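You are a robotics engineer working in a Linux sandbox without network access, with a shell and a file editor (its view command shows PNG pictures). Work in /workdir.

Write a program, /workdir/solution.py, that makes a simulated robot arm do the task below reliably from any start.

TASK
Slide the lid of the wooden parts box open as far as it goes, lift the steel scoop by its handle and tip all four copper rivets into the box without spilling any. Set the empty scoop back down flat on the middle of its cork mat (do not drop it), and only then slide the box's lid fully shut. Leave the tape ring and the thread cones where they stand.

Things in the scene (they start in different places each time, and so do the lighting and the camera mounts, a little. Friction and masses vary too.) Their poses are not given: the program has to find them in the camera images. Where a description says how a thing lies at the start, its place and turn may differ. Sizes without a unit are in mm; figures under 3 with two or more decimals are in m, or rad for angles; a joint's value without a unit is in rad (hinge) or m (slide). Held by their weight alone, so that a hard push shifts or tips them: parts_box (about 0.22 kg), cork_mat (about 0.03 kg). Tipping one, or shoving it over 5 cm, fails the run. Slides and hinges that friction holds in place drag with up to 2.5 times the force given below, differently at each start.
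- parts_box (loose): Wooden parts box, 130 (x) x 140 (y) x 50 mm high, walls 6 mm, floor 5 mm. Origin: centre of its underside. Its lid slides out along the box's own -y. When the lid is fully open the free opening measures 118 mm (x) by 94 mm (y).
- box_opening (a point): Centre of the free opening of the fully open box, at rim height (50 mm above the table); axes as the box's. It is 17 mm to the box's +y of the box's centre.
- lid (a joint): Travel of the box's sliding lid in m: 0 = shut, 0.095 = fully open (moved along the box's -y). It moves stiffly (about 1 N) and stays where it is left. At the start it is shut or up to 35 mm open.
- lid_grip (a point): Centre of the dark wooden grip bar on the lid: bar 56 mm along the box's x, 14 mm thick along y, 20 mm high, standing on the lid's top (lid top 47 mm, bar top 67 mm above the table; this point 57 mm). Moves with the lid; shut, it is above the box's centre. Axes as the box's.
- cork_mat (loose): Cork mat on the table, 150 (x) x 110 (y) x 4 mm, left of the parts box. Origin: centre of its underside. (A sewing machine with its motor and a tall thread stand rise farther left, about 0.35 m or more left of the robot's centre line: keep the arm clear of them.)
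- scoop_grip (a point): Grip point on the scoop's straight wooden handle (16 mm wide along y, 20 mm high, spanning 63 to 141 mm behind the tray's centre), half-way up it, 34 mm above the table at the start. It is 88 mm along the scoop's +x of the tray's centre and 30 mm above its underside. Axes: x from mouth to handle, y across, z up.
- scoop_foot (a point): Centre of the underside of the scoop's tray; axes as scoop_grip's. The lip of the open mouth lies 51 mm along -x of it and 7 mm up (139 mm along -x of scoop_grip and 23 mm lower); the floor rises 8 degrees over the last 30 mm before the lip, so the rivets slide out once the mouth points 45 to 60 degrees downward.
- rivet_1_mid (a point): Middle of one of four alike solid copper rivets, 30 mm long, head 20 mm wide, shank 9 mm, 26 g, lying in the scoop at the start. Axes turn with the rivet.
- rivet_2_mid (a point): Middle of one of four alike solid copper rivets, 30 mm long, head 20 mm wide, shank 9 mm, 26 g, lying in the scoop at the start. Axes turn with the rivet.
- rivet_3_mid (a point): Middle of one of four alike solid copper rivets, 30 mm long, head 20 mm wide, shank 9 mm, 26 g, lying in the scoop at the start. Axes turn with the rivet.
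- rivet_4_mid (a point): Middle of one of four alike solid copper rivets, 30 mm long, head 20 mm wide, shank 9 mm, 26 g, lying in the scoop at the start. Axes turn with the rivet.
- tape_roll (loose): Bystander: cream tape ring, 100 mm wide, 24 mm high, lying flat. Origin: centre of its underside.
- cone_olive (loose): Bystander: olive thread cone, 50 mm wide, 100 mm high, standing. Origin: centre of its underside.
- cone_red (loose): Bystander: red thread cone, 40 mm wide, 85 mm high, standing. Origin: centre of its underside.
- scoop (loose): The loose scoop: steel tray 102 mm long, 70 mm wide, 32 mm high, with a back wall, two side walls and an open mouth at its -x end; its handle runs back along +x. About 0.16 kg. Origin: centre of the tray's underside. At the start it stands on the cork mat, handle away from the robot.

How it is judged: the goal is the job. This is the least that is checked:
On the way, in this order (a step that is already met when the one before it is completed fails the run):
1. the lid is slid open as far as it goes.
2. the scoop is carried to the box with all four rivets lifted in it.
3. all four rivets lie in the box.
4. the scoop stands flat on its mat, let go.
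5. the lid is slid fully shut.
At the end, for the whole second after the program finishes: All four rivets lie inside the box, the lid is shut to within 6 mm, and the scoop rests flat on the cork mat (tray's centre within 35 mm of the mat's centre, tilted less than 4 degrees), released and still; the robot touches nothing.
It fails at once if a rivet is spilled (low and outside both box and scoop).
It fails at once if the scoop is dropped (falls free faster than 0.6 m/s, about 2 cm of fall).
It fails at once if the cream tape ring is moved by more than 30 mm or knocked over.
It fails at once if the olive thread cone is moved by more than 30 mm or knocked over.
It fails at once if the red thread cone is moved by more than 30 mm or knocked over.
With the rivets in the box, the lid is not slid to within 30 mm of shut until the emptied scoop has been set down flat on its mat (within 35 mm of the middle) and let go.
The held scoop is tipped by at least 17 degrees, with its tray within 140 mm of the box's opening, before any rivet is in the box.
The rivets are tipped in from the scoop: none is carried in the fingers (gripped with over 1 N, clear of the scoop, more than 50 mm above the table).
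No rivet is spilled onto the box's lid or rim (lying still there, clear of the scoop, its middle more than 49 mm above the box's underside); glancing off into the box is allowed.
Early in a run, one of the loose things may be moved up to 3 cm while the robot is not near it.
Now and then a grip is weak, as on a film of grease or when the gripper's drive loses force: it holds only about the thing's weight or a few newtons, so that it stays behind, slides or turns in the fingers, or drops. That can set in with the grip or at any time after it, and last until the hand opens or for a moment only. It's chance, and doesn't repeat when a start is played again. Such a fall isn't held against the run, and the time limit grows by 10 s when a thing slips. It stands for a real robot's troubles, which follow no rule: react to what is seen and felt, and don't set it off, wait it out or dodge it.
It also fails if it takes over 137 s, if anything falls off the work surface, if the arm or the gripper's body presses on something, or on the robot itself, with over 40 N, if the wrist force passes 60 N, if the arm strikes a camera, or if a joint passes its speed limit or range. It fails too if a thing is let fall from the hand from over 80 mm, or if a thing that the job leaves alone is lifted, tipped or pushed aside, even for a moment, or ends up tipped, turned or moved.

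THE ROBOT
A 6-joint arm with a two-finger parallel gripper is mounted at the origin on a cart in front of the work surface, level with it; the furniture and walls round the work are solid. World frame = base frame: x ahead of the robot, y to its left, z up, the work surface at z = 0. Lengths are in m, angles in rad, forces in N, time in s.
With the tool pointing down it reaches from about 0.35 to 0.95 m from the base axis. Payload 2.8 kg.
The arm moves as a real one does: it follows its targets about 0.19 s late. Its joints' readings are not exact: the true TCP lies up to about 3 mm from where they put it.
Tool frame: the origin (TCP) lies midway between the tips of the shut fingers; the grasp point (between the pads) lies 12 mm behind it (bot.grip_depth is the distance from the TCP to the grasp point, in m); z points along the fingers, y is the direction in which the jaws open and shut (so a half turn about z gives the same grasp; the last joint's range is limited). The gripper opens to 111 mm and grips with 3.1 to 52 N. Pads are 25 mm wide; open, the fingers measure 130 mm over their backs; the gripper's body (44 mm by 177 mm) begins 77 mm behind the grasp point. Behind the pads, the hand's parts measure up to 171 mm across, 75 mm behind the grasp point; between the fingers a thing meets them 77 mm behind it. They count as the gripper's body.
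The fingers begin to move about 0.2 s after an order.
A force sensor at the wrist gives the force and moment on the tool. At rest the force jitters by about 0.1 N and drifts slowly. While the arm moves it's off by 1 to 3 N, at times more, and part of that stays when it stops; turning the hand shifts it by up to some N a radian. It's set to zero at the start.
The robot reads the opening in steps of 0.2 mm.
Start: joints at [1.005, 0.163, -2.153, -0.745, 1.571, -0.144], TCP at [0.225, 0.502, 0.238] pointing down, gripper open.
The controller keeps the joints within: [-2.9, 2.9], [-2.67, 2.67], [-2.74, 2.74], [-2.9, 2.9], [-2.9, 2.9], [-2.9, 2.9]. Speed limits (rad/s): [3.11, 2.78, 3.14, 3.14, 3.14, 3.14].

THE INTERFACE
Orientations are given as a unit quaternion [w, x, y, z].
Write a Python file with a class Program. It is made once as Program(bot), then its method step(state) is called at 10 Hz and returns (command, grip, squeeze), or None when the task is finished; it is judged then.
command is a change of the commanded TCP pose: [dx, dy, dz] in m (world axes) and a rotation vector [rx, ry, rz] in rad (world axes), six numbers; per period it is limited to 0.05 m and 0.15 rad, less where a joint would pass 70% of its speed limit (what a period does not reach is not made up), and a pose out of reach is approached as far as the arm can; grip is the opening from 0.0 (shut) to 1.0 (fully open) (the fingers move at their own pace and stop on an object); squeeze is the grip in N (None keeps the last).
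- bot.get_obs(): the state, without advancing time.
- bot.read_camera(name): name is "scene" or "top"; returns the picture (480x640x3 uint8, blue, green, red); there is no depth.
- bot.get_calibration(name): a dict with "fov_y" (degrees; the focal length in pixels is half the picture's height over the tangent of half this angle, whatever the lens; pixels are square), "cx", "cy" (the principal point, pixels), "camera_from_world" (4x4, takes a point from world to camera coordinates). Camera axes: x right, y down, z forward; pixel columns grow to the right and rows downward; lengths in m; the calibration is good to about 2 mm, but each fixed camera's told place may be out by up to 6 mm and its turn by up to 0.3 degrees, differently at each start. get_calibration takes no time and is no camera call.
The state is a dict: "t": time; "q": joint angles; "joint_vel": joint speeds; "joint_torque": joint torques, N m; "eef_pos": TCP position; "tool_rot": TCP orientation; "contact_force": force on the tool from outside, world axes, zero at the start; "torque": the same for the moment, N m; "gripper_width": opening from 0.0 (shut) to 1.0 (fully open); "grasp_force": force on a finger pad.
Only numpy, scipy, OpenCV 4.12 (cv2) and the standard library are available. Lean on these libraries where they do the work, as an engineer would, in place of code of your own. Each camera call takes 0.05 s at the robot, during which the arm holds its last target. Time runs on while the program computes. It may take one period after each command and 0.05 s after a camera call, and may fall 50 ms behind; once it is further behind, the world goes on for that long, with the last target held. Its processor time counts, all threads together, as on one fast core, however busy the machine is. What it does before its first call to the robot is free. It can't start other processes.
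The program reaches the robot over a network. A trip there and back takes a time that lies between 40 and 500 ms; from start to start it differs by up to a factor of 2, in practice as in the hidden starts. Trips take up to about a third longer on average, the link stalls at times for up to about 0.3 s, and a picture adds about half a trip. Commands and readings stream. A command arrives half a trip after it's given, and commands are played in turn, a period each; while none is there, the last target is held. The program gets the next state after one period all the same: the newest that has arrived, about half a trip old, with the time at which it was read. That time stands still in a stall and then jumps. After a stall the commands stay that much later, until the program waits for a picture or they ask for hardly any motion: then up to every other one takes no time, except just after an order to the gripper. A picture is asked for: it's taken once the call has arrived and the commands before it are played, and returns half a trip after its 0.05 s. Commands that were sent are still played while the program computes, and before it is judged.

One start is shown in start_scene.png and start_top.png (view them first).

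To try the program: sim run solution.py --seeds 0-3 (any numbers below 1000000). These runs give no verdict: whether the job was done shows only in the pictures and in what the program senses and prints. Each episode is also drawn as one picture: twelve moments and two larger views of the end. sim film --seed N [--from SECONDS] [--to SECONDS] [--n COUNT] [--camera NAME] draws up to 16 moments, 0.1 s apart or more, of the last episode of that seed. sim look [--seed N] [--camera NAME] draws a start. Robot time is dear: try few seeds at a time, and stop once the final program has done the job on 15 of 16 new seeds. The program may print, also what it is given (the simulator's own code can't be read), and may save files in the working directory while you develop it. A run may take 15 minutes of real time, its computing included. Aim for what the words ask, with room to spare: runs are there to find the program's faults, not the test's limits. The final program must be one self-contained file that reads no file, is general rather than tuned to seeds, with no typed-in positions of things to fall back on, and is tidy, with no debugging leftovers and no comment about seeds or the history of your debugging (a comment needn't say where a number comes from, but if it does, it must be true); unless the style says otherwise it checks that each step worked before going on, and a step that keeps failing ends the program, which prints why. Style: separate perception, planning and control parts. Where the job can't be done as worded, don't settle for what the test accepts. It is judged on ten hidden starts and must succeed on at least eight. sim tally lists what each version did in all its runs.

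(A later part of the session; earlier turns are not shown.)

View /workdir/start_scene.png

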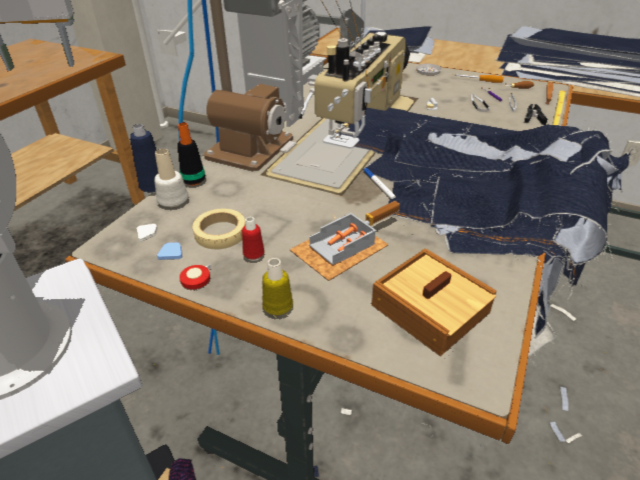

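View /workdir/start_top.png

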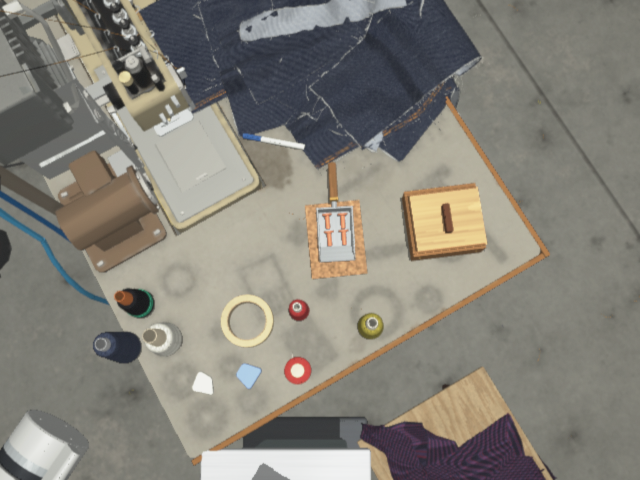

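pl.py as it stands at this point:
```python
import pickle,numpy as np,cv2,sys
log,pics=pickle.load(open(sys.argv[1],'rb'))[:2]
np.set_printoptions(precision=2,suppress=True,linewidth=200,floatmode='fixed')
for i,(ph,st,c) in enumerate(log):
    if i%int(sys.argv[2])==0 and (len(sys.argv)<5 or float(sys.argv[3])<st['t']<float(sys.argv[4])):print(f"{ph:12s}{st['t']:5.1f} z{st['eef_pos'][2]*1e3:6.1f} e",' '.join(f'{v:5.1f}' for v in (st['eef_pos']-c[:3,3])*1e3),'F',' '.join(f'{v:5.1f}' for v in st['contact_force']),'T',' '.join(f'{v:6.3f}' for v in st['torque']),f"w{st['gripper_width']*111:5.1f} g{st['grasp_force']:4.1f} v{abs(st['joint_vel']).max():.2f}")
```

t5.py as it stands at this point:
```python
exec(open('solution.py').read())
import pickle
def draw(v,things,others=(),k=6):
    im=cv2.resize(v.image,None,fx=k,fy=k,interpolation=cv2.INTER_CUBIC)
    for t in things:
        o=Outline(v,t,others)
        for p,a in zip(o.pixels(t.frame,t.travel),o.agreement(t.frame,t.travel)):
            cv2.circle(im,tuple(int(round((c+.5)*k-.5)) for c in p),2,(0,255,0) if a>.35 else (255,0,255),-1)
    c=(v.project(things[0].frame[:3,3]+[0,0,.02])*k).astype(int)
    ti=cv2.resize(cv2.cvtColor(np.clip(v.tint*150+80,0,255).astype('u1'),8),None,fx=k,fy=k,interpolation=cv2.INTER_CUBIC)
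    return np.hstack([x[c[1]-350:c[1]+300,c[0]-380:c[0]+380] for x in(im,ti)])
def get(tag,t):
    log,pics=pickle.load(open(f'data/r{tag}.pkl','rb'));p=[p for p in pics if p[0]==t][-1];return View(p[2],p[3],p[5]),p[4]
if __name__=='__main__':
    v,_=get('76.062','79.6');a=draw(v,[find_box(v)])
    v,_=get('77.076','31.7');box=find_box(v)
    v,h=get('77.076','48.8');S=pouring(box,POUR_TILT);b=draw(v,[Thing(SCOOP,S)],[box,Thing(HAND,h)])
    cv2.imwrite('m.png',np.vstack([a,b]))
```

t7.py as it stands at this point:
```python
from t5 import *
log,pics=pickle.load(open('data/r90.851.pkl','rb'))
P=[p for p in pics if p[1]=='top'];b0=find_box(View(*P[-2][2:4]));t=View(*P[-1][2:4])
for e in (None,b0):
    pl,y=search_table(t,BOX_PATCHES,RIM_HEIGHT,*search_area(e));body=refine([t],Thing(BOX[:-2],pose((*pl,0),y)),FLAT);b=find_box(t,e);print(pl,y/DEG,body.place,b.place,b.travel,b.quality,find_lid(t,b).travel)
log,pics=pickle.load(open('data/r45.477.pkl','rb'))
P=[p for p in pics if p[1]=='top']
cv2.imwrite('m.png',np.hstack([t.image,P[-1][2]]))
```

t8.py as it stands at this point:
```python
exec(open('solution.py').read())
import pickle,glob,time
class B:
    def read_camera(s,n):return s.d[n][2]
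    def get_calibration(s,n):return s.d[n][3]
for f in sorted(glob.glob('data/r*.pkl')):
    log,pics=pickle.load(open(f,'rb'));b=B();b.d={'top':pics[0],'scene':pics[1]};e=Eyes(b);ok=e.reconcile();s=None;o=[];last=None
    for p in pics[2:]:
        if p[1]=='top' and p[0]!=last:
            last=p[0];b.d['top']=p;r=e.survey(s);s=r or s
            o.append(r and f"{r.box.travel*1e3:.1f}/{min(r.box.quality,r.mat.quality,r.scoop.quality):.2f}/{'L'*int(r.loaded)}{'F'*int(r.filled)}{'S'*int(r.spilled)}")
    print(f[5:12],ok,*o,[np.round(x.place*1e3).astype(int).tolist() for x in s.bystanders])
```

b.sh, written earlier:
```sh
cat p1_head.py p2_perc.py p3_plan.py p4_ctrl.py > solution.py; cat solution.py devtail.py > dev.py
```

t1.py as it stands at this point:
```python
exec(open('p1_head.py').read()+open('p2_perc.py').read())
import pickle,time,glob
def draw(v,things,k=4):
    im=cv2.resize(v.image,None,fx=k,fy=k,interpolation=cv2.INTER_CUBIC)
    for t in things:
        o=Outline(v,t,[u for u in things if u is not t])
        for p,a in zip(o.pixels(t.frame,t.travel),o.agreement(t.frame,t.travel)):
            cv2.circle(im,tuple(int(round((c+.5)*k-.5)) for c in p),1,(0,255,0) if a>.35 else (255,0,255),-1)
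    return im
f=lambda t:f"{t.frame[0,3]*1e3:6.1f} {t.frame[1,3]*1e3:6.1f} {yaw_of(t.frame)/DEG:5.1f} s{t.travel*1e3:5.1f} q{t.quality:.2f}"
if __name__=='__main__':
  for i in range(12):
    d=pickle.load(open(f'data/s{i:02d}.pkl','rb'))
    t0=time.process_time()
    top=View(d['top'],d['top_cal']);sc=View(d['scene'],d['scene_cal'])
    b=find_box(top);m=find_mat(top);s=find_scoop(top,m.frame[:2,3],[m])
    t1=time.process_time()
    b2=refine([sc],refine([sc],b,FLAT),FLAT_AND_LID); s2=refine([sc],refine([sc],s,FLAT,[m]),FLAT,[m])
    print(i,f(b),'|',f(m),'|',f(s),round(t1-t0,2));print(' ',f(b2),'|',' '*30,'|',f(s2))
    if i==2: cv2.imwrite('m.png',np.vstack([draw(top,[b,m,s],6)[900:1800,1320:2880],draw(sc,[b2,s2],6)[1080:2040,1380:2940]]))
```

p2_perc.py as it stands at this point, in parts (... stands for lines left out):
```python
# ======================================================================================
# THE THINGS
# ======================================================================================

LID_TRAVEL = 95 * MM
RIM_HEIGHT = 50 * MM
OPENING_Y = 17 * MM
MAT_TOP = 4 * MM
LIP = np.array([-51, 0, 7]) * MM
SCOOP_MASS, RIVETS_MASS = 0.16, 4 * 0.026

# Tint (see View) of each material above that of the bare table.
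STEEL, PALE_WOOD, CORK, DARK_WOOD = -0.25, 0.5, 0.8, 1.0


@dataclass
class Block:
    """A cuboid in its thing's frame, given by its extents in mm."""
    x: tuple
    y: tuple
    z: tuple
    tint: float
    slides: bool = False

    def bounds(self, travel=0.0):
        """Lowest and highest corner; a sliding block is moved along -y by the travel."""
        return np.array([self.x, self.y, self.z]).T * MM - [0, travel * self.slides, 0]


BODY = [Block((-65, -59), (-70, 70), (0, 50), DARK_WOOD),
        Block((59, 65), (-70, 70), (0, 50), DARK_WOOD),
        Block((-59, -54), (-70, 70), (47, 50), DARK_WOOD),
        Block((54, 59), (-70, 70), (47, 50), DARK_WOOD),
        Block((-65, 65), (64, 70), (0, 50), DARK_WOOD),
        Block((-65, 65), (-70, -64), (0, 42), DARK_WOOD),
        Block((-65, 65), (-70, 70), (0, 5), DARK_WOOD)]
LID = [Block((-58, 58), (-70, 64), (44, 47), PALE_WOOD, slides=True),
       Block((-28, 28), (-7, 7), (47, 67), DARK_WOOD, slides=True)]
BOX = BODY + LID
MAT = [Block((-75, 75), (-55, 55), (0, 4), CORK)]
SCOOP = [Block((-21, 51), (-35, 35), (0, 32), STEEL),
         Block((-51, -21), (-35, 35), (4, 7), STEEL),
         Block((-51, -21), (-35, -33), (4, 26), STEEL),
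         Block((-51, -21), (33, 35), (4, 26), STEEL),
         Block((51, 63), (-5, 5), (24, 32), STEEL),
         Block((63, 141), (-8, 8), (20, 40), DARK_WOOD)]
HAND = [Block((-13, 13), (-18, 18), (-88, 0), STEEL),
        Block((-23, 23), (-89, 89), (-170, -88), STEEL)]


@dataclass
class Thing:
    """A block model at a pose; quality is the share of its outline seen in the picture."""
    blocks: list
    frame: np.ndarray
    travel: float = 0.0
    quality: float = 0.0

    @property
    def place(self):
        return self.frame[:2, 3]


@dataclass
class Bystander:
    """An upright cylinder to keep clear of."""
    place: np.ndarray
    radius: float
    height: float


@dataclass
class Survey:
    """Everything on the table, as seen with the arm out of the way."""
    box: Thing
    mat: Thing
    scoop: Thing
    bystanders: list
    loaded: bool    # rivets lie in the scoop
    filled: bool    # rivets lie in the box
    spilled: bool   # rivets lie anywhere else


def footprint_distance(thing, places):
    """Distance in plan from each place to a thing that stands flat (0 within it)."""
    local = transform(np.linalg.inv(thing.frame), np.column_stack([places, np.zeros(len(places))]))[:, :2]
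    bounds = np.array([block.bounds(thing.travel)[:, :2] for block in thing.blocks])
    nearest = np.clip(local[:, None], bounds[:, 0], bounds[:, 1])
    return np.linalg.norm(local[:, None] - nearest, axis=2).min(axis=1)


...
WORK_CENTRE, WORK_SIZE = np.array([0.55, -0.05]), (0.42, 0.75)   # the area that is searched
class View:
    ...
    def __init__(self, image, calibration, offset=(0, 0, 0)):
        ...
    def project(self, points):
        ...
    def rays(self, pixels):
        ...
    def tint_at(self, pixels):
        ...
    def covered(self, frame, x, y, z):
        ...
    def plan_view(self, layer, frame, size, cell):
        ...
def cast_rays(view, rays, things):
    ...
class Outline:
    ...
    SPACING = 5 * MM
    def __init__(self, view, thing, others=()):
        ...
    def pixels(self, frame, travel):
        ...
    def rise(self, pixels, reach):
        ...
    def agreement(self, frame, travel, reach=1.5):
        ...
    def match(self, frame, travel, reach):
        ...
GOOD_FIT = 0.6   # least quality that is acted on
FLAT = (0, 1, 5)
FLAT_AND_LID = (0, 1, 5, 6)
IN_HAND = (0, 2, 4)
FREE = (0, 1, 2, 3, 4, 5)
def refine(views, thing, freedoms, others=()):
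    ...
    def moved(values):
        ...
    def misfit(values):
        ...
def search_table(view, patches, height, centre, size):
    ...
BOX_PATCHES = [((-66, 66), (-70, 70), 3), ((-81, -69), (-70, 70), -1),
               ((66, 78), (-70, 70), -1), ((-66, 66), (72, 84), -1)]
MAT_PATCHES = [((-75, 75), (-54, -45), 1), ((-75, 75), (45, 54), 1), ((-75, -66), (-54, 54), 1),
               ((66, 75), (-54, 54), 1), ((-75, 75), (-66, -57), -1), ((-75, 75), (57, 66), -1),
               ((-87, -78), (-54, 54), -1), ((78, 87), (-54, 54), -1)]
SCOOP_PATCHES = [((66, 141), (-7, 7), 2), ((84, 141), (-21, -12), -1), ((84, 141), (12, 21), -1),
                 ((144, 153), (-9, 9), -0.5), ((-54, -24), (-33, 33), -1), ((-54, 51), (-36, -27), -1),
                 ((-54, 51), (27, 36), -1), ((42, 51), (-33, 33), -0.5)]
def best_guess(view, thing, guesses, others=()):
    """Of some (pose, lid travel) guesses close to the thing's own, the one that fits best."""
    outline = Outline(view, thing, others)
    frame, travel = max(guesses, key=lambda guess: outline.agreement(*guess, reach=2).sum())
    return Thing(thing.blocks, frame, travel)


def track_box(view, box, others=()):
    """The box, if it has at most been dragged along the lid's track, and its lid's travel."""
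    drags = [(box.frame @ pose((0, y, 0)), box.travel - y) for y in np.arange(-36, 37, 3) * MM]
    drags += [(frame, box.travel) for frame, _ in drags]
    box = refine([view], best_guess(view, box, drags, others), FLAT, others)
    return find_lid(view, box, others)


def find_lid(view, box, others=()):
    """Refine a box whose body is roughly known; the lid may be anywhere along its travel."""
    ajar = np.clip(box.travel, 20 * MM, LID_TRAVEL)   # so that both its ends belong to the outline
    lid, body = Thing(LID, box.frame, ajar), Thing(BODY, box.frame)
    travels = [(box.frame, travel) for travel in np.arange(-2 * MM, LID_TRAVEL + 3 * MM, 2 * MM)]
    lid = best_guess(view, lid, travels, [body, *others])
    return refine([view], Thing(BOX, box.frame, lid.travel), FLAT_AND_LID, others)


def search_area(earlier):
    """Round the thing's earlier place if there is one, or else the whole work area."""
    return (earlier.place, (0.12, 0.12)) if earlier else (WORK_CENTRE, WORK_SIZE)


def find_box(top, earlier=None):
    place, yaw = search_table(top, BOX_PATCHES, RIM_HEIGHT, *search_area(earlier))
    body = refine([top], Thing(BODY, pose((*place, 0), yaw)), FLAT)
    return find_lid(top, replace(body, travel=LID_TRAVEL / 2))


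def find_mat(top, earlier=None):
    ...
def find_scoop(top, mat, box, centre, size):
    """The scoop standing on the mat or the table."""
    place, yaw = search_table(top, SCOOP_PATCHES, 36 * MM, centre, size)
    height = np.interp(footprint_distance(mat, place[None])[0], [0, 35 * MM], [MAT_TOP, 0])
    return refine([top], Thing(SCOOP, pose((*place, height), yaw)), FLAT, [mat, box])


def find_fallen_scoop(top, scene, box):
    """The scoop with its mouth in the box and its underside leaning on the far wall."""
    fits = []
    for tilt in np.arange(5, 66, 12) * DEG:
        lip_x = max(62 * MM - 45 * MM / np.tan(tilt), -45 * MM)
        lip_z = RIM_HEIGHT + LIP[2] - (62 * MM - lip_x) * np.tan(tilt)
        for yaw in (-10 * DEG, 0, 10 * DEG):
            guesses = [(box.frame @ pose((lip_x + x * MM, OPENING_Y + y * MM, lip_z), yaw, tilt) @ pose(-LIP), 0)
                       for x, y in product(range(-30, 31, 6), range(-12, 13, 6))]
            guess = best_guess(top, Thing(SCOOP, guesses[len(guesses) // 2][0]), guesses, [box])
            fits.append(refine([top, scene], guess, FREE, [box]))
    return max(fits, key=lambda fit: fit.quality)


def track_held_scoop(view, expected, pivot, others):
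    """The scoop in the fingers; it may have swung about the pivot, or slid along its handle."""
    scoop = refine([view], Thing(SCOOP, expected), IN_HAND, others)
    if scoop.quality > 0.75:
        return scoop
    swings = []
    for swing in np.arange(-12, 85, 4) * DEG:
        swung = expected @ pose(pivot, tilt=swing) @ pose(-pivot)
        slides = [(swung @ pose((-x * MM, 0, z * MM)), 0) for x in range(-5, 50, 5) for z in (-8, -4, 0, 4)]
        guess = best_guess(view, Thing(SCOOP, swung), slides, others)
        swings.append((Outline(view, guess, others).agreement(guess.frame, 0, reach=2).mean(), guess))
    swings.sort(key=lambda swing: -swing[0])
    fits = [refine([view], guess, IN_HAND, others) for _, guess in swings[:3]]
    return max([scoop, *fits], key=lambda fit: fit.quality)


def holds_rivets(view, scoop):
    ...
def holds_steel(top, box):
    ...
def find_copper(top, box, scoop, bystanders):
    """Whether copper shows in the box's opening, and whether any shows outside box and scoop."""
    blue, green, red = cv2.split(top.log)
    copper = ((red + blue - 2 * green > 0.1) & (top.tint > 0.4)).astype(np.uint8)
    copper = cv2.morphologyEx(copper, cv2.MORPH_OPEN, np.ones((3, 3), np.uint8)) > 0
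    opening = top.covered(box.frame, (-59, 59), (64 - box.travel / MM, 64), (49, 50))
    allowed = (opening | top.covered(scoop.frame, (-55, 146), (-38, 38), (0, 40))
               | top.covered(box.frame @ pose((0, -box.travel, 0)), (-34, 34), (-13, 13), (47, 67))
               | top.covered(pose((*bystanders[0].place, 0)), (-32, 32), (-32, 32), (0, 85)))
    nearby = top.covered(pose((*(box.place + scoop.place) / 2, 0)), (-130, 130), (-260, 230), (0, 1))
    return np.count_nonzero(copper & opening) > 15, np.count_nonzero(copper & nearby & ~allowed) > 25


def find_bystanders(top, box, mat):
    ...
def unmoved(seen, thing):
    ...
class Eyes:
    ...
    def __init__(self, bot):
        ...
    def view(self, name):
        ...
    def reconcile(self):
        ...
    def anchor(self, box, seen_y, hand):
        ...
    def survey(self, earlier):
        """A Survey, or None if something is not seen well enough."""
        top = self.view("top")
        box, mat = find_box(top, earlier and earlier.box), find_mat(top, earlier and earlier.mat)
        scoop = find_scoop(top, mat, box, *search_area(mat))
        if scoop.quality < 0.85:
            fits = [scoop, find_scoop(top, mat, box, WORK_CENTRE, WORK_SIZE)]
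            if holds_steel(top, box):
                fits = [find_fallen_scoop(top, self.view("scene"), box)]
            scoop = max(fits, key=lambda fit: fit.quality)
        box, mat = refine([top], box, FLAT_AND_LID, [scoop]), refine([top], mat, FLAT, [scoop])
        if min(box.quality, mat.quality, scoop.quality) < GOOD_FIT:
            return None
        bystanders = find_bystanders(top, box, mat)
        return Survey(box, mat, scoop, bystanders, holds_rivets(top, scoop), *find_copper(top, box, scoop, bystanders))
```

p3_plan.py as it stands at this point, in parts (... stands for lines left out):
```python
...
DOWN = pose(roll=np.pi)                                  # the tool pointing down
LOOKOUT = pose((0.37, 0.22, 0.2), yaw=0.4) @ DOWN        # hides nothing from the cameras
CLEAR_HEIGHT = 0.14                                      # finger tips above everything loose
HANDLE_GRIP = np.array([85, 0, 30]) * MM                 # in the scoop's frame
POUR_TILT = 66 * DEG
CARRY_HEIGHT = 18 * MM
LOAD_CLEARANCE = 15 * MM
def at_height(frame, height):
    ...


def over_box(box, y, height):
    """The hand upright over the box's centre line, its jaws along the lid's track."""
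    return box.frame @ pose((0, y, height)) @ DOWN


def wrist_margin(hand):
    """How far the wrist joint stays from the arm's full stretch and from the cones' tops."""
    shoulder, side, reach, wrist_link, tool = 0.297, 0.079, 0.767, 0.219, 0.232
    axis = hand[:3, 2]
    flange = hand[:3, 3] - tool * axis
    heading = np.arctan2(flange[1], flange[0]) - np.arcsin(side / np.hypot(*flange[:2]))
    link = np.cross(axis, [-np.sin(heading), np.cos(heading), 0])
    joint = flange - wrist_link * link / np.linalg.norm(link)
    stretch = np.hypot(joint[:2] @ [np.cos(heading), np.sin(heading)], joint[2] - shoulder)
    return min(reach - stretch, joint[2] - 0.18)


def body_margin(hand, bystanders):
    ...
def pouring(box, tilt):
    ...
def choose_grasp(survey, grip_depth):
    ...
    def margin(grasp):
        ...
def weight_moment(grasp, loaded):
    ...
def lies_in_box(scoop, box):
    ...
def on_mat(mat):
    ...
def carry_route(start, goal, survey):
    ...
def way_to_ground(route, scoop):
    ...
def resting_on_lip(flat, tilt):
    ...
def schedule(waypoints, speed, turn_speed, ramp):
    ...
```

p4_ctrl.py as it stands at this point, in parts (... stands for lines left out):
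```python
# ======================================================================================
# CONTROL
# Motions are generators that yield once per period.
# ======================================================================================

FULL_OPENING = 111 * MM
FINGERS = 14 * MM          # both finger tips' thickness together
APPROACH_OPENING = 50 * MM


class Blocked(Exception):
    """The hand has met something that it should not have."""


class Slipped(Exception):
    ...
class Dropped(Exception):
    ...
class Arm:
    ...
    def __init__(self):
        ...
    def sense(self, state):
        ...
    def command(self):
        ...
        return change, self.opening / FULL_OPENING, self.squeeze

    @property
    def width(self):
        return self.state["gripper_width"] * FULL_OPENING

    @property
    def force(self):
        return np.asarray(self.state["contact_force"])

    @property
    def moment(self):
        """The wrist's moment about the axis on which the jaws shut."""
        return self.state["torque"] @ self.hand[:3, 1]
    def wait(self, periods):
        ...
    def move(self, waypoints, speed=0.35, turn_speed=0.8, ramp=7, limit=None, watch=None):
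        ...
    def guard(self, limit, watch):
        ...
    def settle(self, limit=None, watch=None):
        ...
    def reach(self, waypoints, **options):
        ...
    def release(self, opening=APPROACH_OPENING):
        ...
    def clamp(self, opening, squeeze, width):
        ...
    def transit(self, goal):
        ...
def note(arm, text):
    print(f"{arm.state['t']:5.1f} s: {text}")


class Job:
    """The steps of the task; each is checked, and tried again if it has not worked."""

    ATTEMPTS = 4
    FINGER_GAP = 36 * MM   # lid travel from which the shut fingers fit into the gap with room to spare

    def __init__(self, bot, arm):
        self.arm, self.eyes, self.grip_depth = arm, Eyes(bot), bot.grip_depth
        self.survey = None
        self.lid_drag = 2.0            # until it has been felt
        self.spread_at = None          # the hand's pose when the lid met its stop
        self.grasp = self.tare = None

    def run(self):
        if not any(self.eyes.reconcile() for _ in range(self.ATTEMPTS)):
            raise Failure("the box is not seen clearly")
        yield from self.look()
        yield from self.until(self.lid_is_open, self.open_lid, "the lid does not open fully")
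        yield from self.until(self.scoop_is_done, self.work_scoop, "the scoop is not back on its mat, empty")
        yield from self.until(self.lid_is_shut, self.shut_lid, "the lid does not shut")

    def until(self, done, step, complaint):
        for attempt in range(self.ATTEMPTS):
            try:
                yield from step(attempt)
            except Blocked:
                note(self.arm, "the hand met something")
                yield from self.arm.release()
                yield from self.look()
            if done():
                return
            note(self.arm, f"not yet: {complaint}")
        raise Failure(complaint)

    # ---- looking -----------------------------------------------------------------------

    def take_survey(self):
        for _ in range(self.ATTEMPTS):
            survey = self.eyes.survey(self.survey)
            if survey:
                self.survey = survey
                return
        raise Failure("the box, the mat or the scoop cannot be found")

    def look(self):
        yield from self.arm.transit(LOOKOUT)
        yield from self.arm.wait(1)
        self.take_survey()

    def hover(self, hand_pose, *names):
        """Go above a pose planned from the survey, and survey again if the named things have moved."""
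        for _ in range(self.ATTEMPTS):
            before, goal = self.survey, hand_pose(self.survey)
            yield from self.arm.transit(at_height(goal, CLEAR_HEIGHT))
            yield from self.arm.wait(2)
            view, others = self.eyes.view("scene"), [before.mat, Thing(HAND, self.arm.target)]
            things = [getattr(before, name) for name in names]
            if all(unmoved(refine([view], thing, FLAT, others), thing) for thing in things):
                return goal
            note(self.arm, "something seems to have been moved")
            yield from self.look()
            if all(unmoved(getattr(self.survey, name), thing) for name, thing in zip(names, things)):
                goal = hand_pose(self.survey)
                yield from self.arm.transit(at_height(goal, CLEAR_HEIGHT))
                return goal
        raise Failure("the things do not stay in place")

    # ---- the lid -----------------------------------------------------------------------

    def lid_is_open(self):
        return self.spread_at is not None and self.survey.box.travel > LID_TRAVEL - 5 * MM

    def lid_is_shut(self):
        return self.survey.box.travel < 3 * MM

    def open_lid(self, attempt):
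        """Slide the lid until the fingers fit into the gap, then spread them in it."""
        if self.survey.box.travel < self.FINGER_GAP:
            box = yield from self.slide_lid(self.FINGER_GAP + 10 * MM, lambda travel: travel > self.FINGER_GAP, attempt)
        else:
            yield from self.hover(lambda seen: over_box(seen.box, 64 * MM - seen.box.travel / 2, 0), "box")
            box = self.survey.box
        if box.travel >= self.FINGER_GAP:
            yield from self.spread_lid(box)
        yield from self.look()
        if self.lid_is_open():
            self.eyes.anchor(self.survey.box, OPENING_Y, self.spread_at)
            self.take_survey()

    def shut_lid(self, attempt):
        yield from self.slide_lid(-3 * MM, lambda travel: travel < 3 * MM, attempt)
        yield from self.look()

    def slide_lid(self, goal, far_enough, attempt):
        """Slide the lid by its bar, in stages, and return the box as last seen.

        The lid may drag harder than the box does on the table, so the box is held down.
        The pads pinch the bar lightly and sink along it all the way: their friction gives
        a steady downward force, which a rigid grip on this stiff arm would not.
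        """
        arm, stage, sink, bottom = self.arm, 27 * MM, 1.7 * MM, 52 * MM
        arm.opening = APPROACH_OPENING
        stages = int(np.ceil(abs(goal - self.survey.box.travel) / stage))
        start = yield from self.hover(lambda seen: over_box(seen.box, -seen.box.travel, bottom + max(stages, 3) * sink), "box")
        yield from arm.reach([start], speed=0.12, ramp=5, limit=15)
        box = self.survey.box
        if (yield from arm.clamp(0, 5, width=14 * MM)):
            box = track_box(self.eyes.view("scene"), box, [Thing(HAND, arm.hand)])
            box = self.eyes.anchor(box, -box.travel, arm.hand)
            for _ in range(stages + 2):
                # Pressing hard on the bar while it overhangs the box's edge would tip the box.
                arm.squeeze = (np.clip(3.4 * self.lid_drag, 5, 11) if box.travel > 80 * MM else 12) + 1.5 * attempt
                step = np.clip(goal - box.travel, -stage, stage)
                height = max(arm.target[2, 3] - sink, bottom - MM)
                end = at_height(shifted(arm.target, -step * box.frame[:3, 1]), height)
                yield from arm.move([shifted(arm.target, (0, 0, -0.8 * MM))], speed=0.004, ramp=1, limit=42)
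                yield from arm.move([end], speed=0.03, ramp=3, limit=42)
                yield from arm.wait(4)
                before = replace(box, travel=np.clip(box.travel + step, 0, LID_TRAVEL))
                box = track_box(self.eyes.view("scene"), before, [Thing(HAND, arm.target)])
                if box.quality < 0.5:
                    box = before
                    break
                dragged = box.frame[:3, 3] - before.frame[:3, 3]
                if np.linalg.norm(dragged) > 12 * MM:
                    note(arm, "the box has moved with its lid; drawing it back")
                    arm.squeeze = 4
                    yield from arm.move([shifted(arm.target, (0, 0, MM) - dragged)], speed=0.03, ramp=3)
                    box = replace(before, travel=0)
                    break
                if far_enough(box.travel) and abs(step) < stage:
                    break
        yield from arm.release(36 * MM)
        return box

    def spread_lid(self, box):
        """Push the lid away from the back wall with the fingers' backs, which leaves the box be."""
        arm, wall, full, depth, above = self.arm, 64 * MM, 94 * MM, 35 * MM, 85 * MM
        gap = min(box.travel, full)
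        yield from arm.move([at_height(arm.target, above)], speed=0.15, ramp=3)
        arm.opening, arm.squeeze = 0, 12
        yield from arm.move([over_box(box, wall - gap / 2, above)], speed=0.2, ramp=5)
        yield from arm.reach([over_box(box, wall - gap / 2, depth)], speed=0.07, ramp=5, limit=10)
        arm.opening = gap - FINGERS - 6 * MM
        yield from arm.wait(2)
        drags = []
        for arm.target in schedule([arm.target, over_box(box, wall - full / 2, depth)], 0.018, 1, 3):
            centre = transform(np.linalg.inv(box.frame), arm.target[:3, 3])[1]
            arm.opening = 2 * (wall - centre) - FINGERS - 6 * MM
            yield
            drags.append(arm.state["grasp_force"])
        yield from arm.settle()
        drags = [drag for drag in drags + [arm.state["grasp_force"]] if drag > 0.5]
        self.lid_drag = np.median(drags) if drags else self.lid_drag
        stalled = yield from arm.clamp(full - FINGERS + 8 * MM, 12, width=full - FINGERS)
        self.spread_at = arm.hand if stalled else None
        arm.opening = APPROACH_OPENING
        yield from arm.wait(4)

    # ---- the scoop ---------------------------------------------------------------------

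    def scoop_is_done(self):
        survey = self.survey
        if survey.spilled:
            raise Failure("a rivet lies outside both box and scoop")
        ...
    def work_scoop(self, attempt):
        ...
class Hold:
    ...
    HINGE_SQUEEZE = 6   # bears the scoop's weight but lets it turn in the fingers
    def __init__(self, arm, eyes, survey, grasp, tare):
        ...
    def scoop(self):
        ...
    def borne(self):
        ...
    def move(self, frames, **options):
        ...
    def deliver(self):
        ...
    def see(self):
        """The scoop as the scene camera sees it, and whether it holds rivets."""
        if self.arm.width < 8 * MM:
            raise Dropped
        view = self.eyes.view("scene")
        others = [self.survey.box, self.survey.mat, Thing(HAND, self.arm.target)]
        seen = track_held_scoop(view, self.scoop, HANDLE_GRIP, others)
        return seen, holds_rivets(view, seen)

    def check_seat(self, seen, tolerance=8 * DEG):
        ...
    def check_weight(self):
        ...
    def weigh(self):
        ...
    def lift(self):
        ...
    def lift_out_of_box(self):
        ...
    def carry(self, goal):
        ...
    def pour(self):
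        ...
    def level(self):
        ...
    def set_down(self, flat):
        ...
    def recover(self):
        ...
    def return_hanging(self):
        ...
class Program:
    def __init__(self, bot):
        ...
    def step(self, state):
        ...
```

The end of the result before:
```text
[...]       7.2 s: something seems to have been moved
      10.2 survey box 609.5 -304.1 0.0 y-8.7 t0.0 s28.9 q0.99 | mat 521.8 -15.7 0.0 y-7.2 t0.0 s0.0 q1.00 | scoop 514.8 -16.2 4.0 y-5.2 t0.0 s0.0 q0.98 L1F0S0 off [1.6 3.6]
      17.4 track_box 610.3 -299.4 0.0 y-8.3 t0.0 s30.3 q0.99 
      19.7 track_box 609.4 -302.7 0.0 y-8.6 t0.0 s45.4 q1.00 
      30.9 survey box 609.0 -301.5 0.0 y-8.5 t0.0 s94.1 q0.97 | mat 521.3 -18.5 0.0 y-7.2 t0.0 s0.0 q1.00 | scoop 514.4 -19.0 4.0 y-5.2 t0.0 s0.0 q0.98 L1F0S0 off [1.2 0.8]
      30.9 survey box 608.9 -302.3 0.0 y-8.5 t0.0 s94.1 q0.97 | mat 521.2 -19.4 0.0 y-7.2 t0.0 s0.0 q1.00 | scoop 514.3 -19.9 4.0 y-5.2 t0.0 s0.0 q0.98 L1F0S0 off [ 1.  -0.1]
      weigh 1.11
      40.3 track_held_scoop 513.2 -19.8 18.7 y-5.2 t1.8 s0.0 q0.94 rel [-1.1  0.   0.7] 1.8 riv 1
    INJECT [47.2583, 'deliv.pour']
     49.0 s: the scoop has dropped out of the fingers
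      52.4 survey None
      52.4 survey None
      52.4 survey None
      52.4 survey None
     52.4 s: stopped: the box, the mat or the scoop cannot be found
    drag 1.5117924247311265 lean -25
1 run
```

```bash
cd /workdir; python3 pl.py data/r48.155.pkl 2 63 68.5; cat > t7.py <<'E'
from t5 import *
z=lambda v,r,c:cv2.resize(v.image[r:r+150,c:c+190],None,fx=4,fy=4,interpolation=cv2.INTER_CUBIC)
a=np.hstack([z(get('48.155',t)[0],240,330) for t in('63.3','66.0')])
log,pics=pickle.load(open('data/r104.859.pkl','rb'));print([p[:2] for p in pics[-8:]])
b=np.hstack([z([View(p[2],p[3]) for p in pics if p[1]==n][-1],*rc) for n,rc in(('top',(110,370)),('scene',(180,400)))])
cv2.imwrite('m.png',np.vstack([a,b]))
E
python3 t7.py
```

View /workdir/m.png

```text
slide.clamp  63.1 z  59.3 e   0.3   0.4   0.5 F  -0.6  -2.6  -0.1 T -0.472 -0.038 -0.016 w 14.4 g 1.0 v0.02
shut_.slide  63.3 z  59.2 e   0.3   0.4   0.7 F  -0.3   0.2   0.6 T  0.019 -0.051 -0.021 w 13.9 g 5.0 v0.00
shut_.slide  64.3 z  59.3 e   0.3   0.4   1.3 F   0.1  -0.1   0.7 T  0.022 -0.046  0.008 w 13.9 g 5.0 v0.00
shut_.slide  64.5 z  59.3 e   1.0  -2.2   1.4 F  -0.1   0.1   0.7 T  0.034 -0.036 -0.023 w 13.9 g 5.0 v0.00
shut_.slide  64.8 z  59.3 e   2.3  -7.5   1.6 F  -0.0  -0.1   0.5 T  0.015 -0.044 -0.015 w 13.9 g 9.6 v0.00
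shut_.slide  65.0 z  59.2 e   3.6 -12.7   1.7 F  -0.3   0.2   1.9 T  0.062  0.005 -0.013 w 13.9 g 9.6 v0.01
shut_.slide  65.1 z  59.2 e   5.0 -18.1   1.8 F  -1.4  -0.4   7.6 T -0.038  0.247 -0.015 w 13.9 g 9.6 v0.02
shut_.slide  65.4 z  59.0 e   5.1 -22.1   1.8 F   2.1  -1.5  13.0 T -0.409 -0.402 -0.065 w 13.9 g 9.6 v0.05
shut_.slide  65.5 z  57.8 e   3.4 -22.5   0.7 F   2.3  -2.9  15.1 T -0.531 -0.472 -0.040 w 13.9 g 9.7 v0.06
slide.wait   65.8 z  56.0 e   0.7 -18.4  -1.1 F   0.9  -3.5  16.1 T -0.687 -0.230  0.011 w 14.1 g10.0 v0.06
slide.wait   66.0 z  55.0 e  -1.2 -11.9  -2.1 F   0.9  -3.9  14.2 T -0.590 -0.154  0.007 w 14.4 g10.1 v0.06
shut_.slide  67.1 z  54.8 e  -3.4  -1.9  -2.4 F   1.3  -3.4  14.0 T -0.565 -0.199 -0.014 w 14.4 g10.2 v0.00
shut_.slide  67.2 z  54.7 e  -4.4   3.9  -2.7 F   0.9  -3.4  14.0 T -0.549 -0.190  0.001 w 14.4 g10.2 v0.00
shut_.slide  67.5 z  54.6 e  -5.4   9.8  -3.0 F   0.8  -1.9   7.7 T -0.322 -0.239 -0.005 w 14.6 g 4.2 v0.02
shut_.slide  67.6 z  54.4 e  -6.6  15.8  -3.4 F   1.6  -1.8   8.7 T -0.302 -0.337 -0.014 w 14.6 g 4.2 v0.00
shut_.slide  67.8 z  54.4 e  -7.5  21.6  -3.6 F   1.8  -1.5   8.7 T -0.327 -0.345 -0.006 w 14.6 g 4.2 v0.00
shut_.slide  68.0 z  54.9 e  -5.6  22.2  -3.2 F  -0.3   0.6   0.1 T  0.147  0.046 -0.007 w 14.6 g 3.8 v0.09
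slide.relea  68.2 z  57.2 e  -3.0  15.9  -0.9 F  -0.7  -0.2  -2.9 T -0.031 -0.019 -0.009 w 13.9 g 4.0 v0.08
slide.relea  68.5 z  59.9 e  -0.8   7.3   1.8 F   0.0  -0.4  -2.1 T -0.043  0.008 -0.017 w 13.9 g 4.0 v0.07
[('30.9', 'top'), ('30.9', 'top'), ('34.6', 'scene'), ('40.3', 'scene'), ('52.4', 'top'), ('52.4', 'top'), ('52.4', 'top'), ('52.4', 'top')]
```

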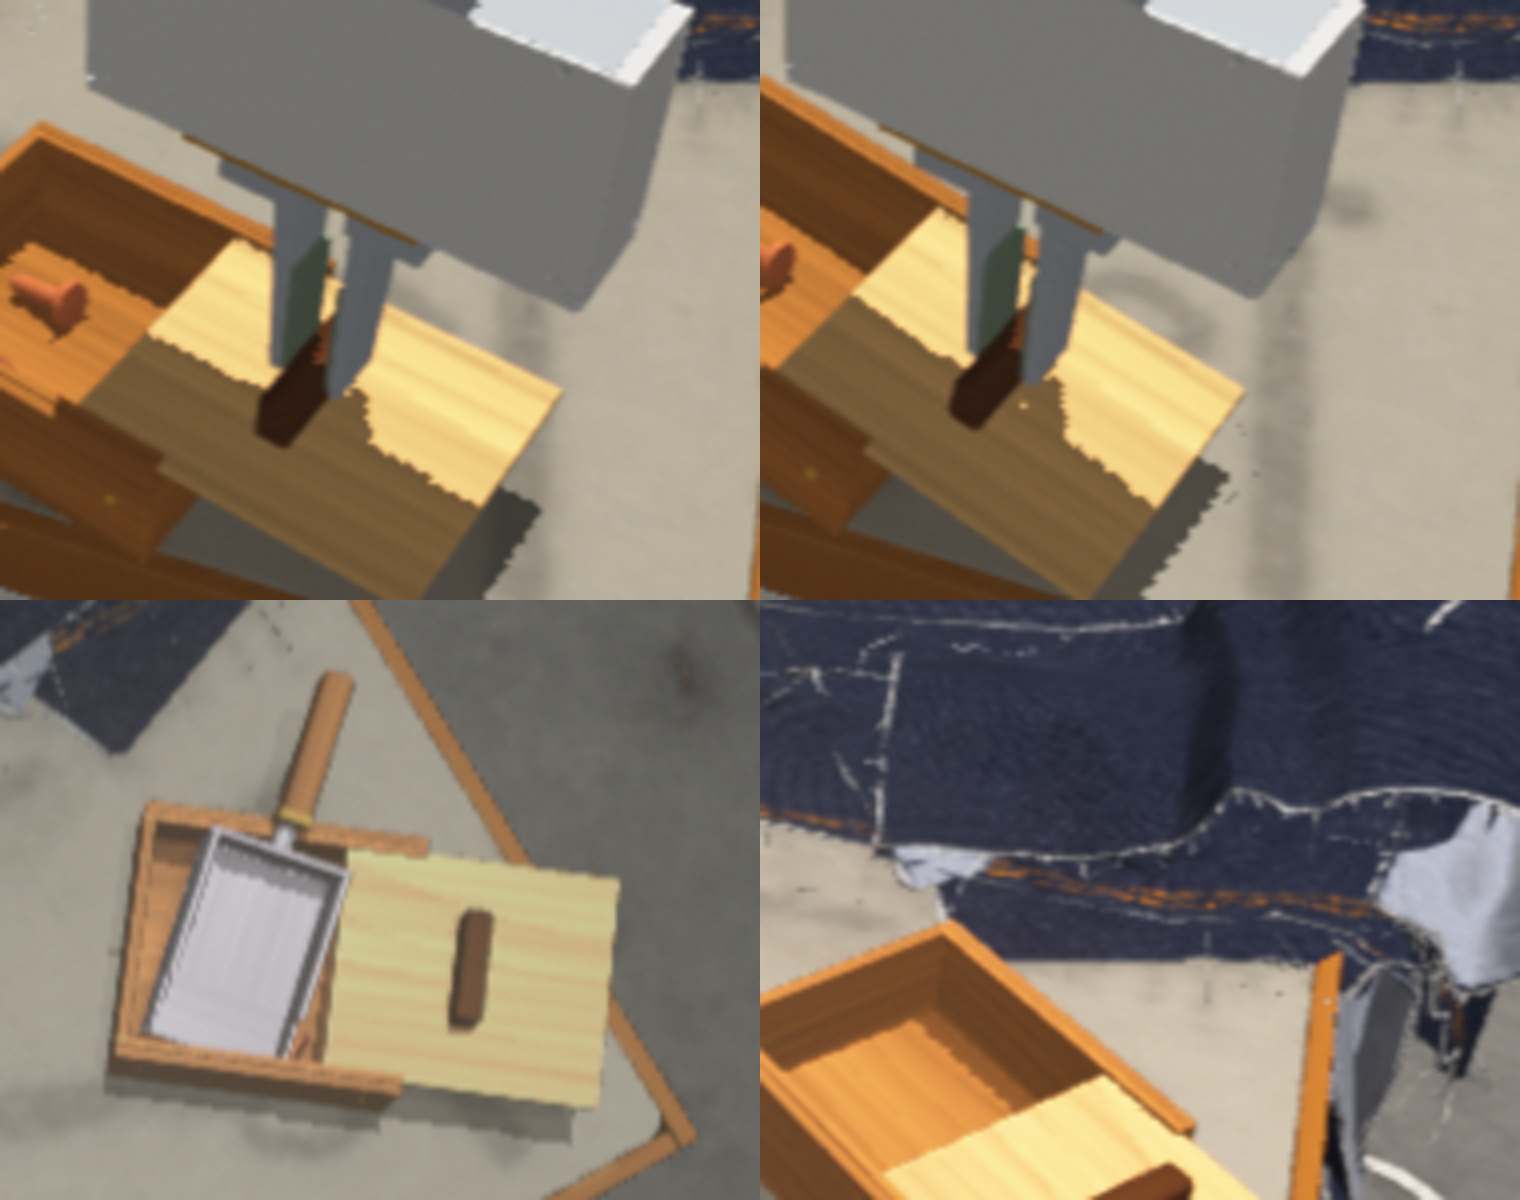

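```bash
cd /workdir; python3 - <<'E'
def rep(s,a,b):
    assert a in s,a
    return s.replace(a,b)
s=open('p2_perc.py').read()
i=s.index("def track_box(");j=s.index("def search_area(")
s=s[:i]+'''def track_box(view, box, others=()):
    """The box, if its lid is about where expected; its body may have been dragged along y."""
    guesses = [(box.frame @ pose((0, drag, 0)), box.travel + drag + lag)
               for drag, lag in product(np.arange(-33, 34, 3) * MM, np.arange(-9, 10, 3) * MM)]
    box = best_guess(view, box, [guess for guess in guesses if -3 * MM < guess[1] < LID_TRAVEL + 3 * MM], others)
    return refine([view], refine([view], box, FLAT, others), FLAT_AND_LID, others)


'''+s[j:]
s=rep(s,'''    return find_lid(top, replace(body, travel=LID_TRAVEL / 2))
''','''    travels = [(body.frame, travel) for travel in np.arange(-2 * MM, LID_TRAVEL + 3 * MM, 2 * MM)]
    lid = best_guess(top, Thing(LID, body.frame, LID_TRAVEL / 2), travels, [body])
    return refine([top], Thing(BOX, body.frame, lid.travel), FLAT_AND_LID)
''')
i=s.index("HAND = [");j=s.index("\n\n@dataclass\nclass Thing")
s=s[:i]+s[j:]
s=rep(s,"def footprint_distance(",'''def hand_model(frame, width):
    """The gripper, which hides parts of the things that it handles."""
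    inner = width / MM / 2
    return Thing([Block((-13, 13), (inner, inner + 10), (-88, 0), STEEL),
                  Block((-13, 13), (-inner - 10, -inner), (-88, 0), STEEL),
                  Block((-23, 23), (-89, 89), (-170, -88), STEEL)], frame)


def footprint_distance(''')
i=s.index("def find_fallen_scoop(");j=s.index("def track_held_scoop(")
s=s[:i]+'''def find_fallen_scoop(top, scene, box):
    """The scoop with its mouth in the box and its handle or underside on the far wall."""
    def lying(x, y, z, yaw, tilt):
        return box.frame @ pose((x * MM, OPENING_Y + y * MM, z * MM), yaw * DEG, tilt * DEG) @ pose(-LIP), 0

    fits = []
    for height, tilt in ((28, 3), (15, 12), (28, 20), (15, 30), (15, 45)):
        guesses = [lying(x, y, height, yaw, tilt)
                   for x, y, yaw in product(range(-60, 21, 6), range(-18, 19, 6), range(-16, 17, 4))]
        guess = best_guess(top, Thing(SCOOP, lying(-40, 0, height, 0, tilt)[0]), guesses, [box])
        fits.append(refine([top, scene], refine([top, scene], guess, FREE, [box]), FREE, [box]))
    return max(fits, key=lambda fit: fit.quality)


'''+s[j:]
s=rep(s,'''        if scoop.quality < 0.85:
            fits = [scoop, find_scoop(top, mat, box, WORK_CENTRE, WORK_SIZE)]
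            if holds_steel(top, box):
                fits = [find_fallen_scoop(top, self.view("scene"), box)]
            scoop = max(fits, key=lambda fit: fit.quality)
''','''        if scoop.quality < 0.85 and holds_steel(top, box):
            scoop = find_fallen_scoop(top, self.view("scene"), box)
        elif scoop.quality < 0.85:
            scoop = max(scoop, find_scoop(top, mat, box, WORK_CENTRE, WORK_SIZE), key=lambda fit: fit.quality)
''')
open('p2_perc.py','w').write(s)

s=open('p3_plan.py').read()
s=rep(s,"def wrist_margin(",'''@dataclass
class LidGrip:
    """A way to pinch the lid: the TCP's place from the bar's centre line, and the hand's roll."""
    y: float
    z: float
    roll: float
    width: float
    opening: float

    def hand(self, box):
        return box.frame @ pose((0, self.y - box.travel, self.z), roll=self.roll) @ DOWN


BY_BAR = LidGrip(y=0, z=58 * MM, roll=0, width=14 * MM, opening=50 * MM)
# One finger on the bar and one on the lid's inner edge: pressing down then acts within the
# box's base even when the bar overhangs it, and so cannot tip the box.
BY_BAR_AND_EDGE = LidGrip(y=27 * MM, z=48.5 * MM, roll=-14 * DEG, width=74.4 * MM, opening=96 * MM)
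OVERHANG = 72 * MM   # lid travel beyond which the bar is outside the box's base


def wrist_margin(''')
open('p3_plan.py','w').write(s)

s=open('p4_ctrl.py').read()
s=s.replace("Thing(HAND, self.arm.target)","self.arm.model")
s=rep(s,'''    @property
    def force(''','''    @property
    def model(self):
        return hand_model(self.target, self.width)

    @property
    def force(''')
s=rep(s,"        self.lid_drag = 2.0            # until it has been felt\n","")
i=s.index("    def open_lid(");j=s.index("    # ---- the scoop")
s=s[:i]+'''    def open_lid(self, attempt):
        """Slide the lid until the fingers fit into the gap, then spread them in it."""
        yield from self.hover(lambda seen: BY_BAR.hand(seen.box), "box")
        box = self.survey.box
        if box.travel < FINGER_GAP:
            box = yield from self.slide_lid(box, BY_BAR, FINGER_GAP, 10 * MM, attempt)
        if box:
            yield from self.spread_lid(box)
        yield from self.look()
        if self.lid_is_open():
            self.eyes.anchor(self.survey.box, OPENING_Y, self.spread_at)
            self.take_survey()

    def shut_lid(self, attempt):
        yield from self.hover(lambda seen: BY_BAR.hand(seen.box), "box")
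        box = self.survey.box
        if box.travel > OVERHANG:
            box = yield from self.slide_lid(box, BY_BAR_AND_EDGE, OVERHANG, -14 * MM, attempt)
        if box:
            yield from self.slide_lid(box, BY_BAR, 3 * MM, -7 * MM, attempt)
        yield from self.look()

    def descend(self, goal, opening, limit):
        """Lift the fingers just clear of the box, set them, and bring them down to a pose."""
        arm, above = self.arm, 95 * MM
        if arm.target[2, 3] < above:
            yield from arm.move([at_height(arm.target, above)], speed=0.15, ramp=3)
        arm.opening = opening
        yield from arm.move([at_height(goal, above)], speed=0.2, ramp=5)
        yield from arm.reach([goal], speed=0.08, ramp=3, limit=limit)

    def slide_lid(self, box, grip, mark, beyond, attempt):
        """Slide the lid past a mark, in stages; returns the box as last seen, or None on failing.

        The lid may drag harder than the box does on the table, so the box is held down.
        The pads pinch lightly and sink along the lid's faces all the way: their friction
        gives a steady downward force, which a rigid grip on this stiff arm would not.
        """
        arm, stage, sink, done = self.arm, 31 * MM, 1.7 * MM, False
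        yield from self.descend(grip.hand(box), grip.opening, limit=15)
        if (yield from arm.clamp(0, 11 + 1.5 * attempt, grip.width)):
            box = track_box(self.eyes.view("scene"), box, [arm.model])
            box = self.eyes.anchor(box, grip.y - box.travel, arm.hand)
            for _ in range(4):
                step = np.clip(mark + beyond - box.travel, -stage, stage)
                end = shifted(arm.target, -step * box.frame[:3, 1]) @ pose((0, 0, sink))
                yield from arm.move([arm.target @ pose((0, 0, sink / 2))], speed=0.004, ramp=1, limit=42)
                yield from arm.move([end], speed=0.03, ramp=3, limit=42)
                yield from arm.wait(4)
                expected = replace(box, travel=np.clip(box.travel + step, 0, LID_TRAVEL))
                box = track_box(self.eyes.view("scene"), expected, [arm.model])
                if box.quality < GOOD_FIT:
                    break
                dragged = box.frame[:3, 3] - expected.frame[:3, 3]
                if np.linalg.norm(dragged) > 12 * MM:
                    note(arm, "the box has moved with its lid; drawing it back")
                    arm.squeeze = 4
                    yield from arm.move([shifted(arm.target, (0, 0, MM) - dragged)], speed=0.03, ramp=3)
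                    break
                done = (box.travel - mark) * beyond > 0
                if done:
                    break
        yield from arm.release(grip.width + 20 * MM)
        return box if done else None

    def spread_lid(self, box):
        """Push the lid away from the back wall with the fingers' backs, which leaves the box be."""
        arm, depth, slack = self.arm, 35 * MM, 6 * MM
        gap = min(box.travel, OPENING_WIDTH)
        yield from self.descend(over_box(box, BACK_WALL - gap / 2, depth), 0, limit=10)
        arm.opening, arm.squeeze = gap - FINGERS - slack, 12
        yield from arm.wait(2)
        for arm.target in schedule([arm.target, over_box(box, OPENING_Y, depth)], 0.018, 1, 3):
            centre = transform(np.linalg.inv(box.frame), arm.target[:3, 3])[1]
            arm.opening = 2 * (BACK_WALL - centre) - FINGERS - slack
            yield
        yield from arm.settle()
        stalled = yield from arm.clamp(OPENING_WIDTH - FINGERS + 8 * MM, 12, OPENING_WIDTH - FINGERS)
        self.spread_at = arm.hand if stalled else None
        arm.opening = APPROACH_OPENING
        yield from arm.wait(4)

'''+s[j:]
s=rep(s,"    FINGER_GAP = 36 * MM   # lid travel from which the shut fingers fit into the gap with room to spare\n","")
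s=rep(s,"APPROACH_OPENING = 50 * MM\n","FINGER_GAP = 36 * MM       # lid travel from which they fit into the gap with room to spare\nAPPROACH_OPENING = 50 * MM\n")
open('p4_ctrl.py','w').write(s)
s=open('p2_perc.py').read()
s=rep(s,"OPENING_Y = 17 * MM\n","BACK_WALL = 64 * MM        # y of its inner face in the box's frame\nOPENING_Y, OPENING_WIDTH = 17 * MM, 94 * MM\n")
s=rep(s,"(64 - box.travel / MM, 64)","((BACK_WALL - box.travel) / MM, BACK_WALL / MM)")
open('p2_perc.py','w').write(s)
E
sh b.sh; cat > t7.py <<'E'
from t5 import *
log,pics=pickle.load(open('data/r104.859.pkl','rb'));P=[p for p in pics if p[1]=='top'];b0=find_box(View(*P[-5][2:4]));t=View(*P[-1][2:4])
b=find_box(t,b0);m=find_mat(t);print(b.place,b0.place,b.travel,b.quality,holds_steel(t,b),np.percentile(t.tint[t.covered(b.frame, (-50, 50), (-25, 60), (49, 50))],[10,50]),find_scoop(t,m,b,*search_area(m)).quality)
import time;t0=time.time();s=find_fallen_scoop(t,t,b);print(time.time()-t0,s.quality,transform(np.linalg.inv(b.frame)@s.frame,LIP),tilt_of(s.frame)/DEG,refine([t],b,FLAT_AND_LID,[s]).quality)
h=BY_BAR_AND_EDGE.hand(Thing(BOX,np.eye(4)));print(transform(h,[(0,.0372,0),(0,-.0372,0)]),h[:3,2])
E
python3 t7.py; python3 t8.py | cut -c1-110
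```

```text
[ 0.59776352 -0.38353716] [ 0.60788413 -0.30226666] 0.008417426167995092 0.13636363636363635 False [0.23319244 0.35184669] 0.2923076923076923
0.731950044631958 0.30303030303030304 [-0.03046261  0.06463014  0.28724727] -33.08714251965618 0.2868525896414343
[[ 0.         -0.009095    0.05749949]
 [ 0.          0.063095    0.03950051]] [ 0.         -0.2419219  -0.97029573]
r104.85 True 28.8/0.98/L 28.8/0.98/L 28.9/0.98/L 94.1/0.97/L None [[397, 10], [400, -128], [379, 127]]
r106.04 True 32.7/0.99/L 32.7/0.99/L 32.7/0.99/L 93.8/0.99/L 93.8/0.99/F -0.5/1.00/ [[388, -56], [394, -167], 
r45.477 True 12.2/1.00/L 12.5/0.99/L 94.2/0.99/L 94.2/0.99/F -0.4/0.99/ [[523, 100], [388, -110], [397, 82]]
r48.155 True 28.3/0.99/L 28.3/0.94/L 94.1/0.93/L 94.1/0.93/F 88.7/0.95/F -0.4/0.95/ [[391, -50], [370, -134], 
r53.797 True 29.6/0.98/L 29.6/0.98/L 29.9/0.98/L 94.1/0.98/L 94.1/0.99/F 5.8/0.99/ 12.4/0.99/ 18.6/0.99/ -0.1/
r67.862 True 26.4/0.98/L 26.2/0.99/L 95.3/0.99/L 95.3/0.99/F 5.5/0.99/ 0.1/0.99/ [[367, -29], [388, -152], [50
r68.576 True 24.7/0.99/L 24.6/0.99/L 24.5/0.99/L 94.3/0.98/L 94.4/0.98/F 0.0/0.99/ [[382, 10], [379, -86], [36
r72.396 True 18.3/0.99/L 18.3/1.00/L 94.6/1.00/L 94.6/1.00/L 94.6/0.99/L 94.6/0.99/F 0.1/0.99/ [[385, -29], [3
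r72.549 True 14.5/0.99/L 14.4/0.99/L 94.2/0.97/L 94.2/0.97/F -0.6/1.00/ [[379, -38], [364, -134], [379, 121]]
r76.062 True 11.4/0.99/L 11.4/0.99/L 93.8/0.97/L 93.7/0.97/F -0.7/0.98/ -0.3/0.98/ -0.1/0.98/ 0.3/0.99/ [[370,
r76.576 True 29.6/0.98/L 29.7/0.98/L 29.6/0.98/L 94.0/0.98/L 94.0/0.95/S [[379, -56], [382, -164], [364, 127]]
r77.076 True 0.1/0.99/L 0.1/0.99/L 93.5/0.98/L 93.5/0.98/F -0.9/1.00/ [[391, -53], [361, -131], [379, 88]]
r78.839 True 4.3/0.99/L 4.3/0.99/L 93.1/0.96/L 93.0/0.95/F -0.7/0.99/ [[358, -68], [358, -146], [406, 85]]
r87.472 True 17.6/0.99/L 17.6/0.99/L 93.4/0.96/L 93.4/0.96/F -0.8/0.98/ [[373, -32], [388, -140], [367, 97]]
r89.525 True 11.7/0.99/L 11.6/1.00/L 11.6/1.00/L 94.7/1.00/L 94.7/1.00/F 0.1/0.99/ [[508, -86], [391, -104], [
r90.851 True 0.2/0.98/L 0.2/0.98/L 0.1/0.98/L 93.3/0.98/L 93.3/0.97/F -0.8/0.93/ [[397, -50], [355, -146], [36
```

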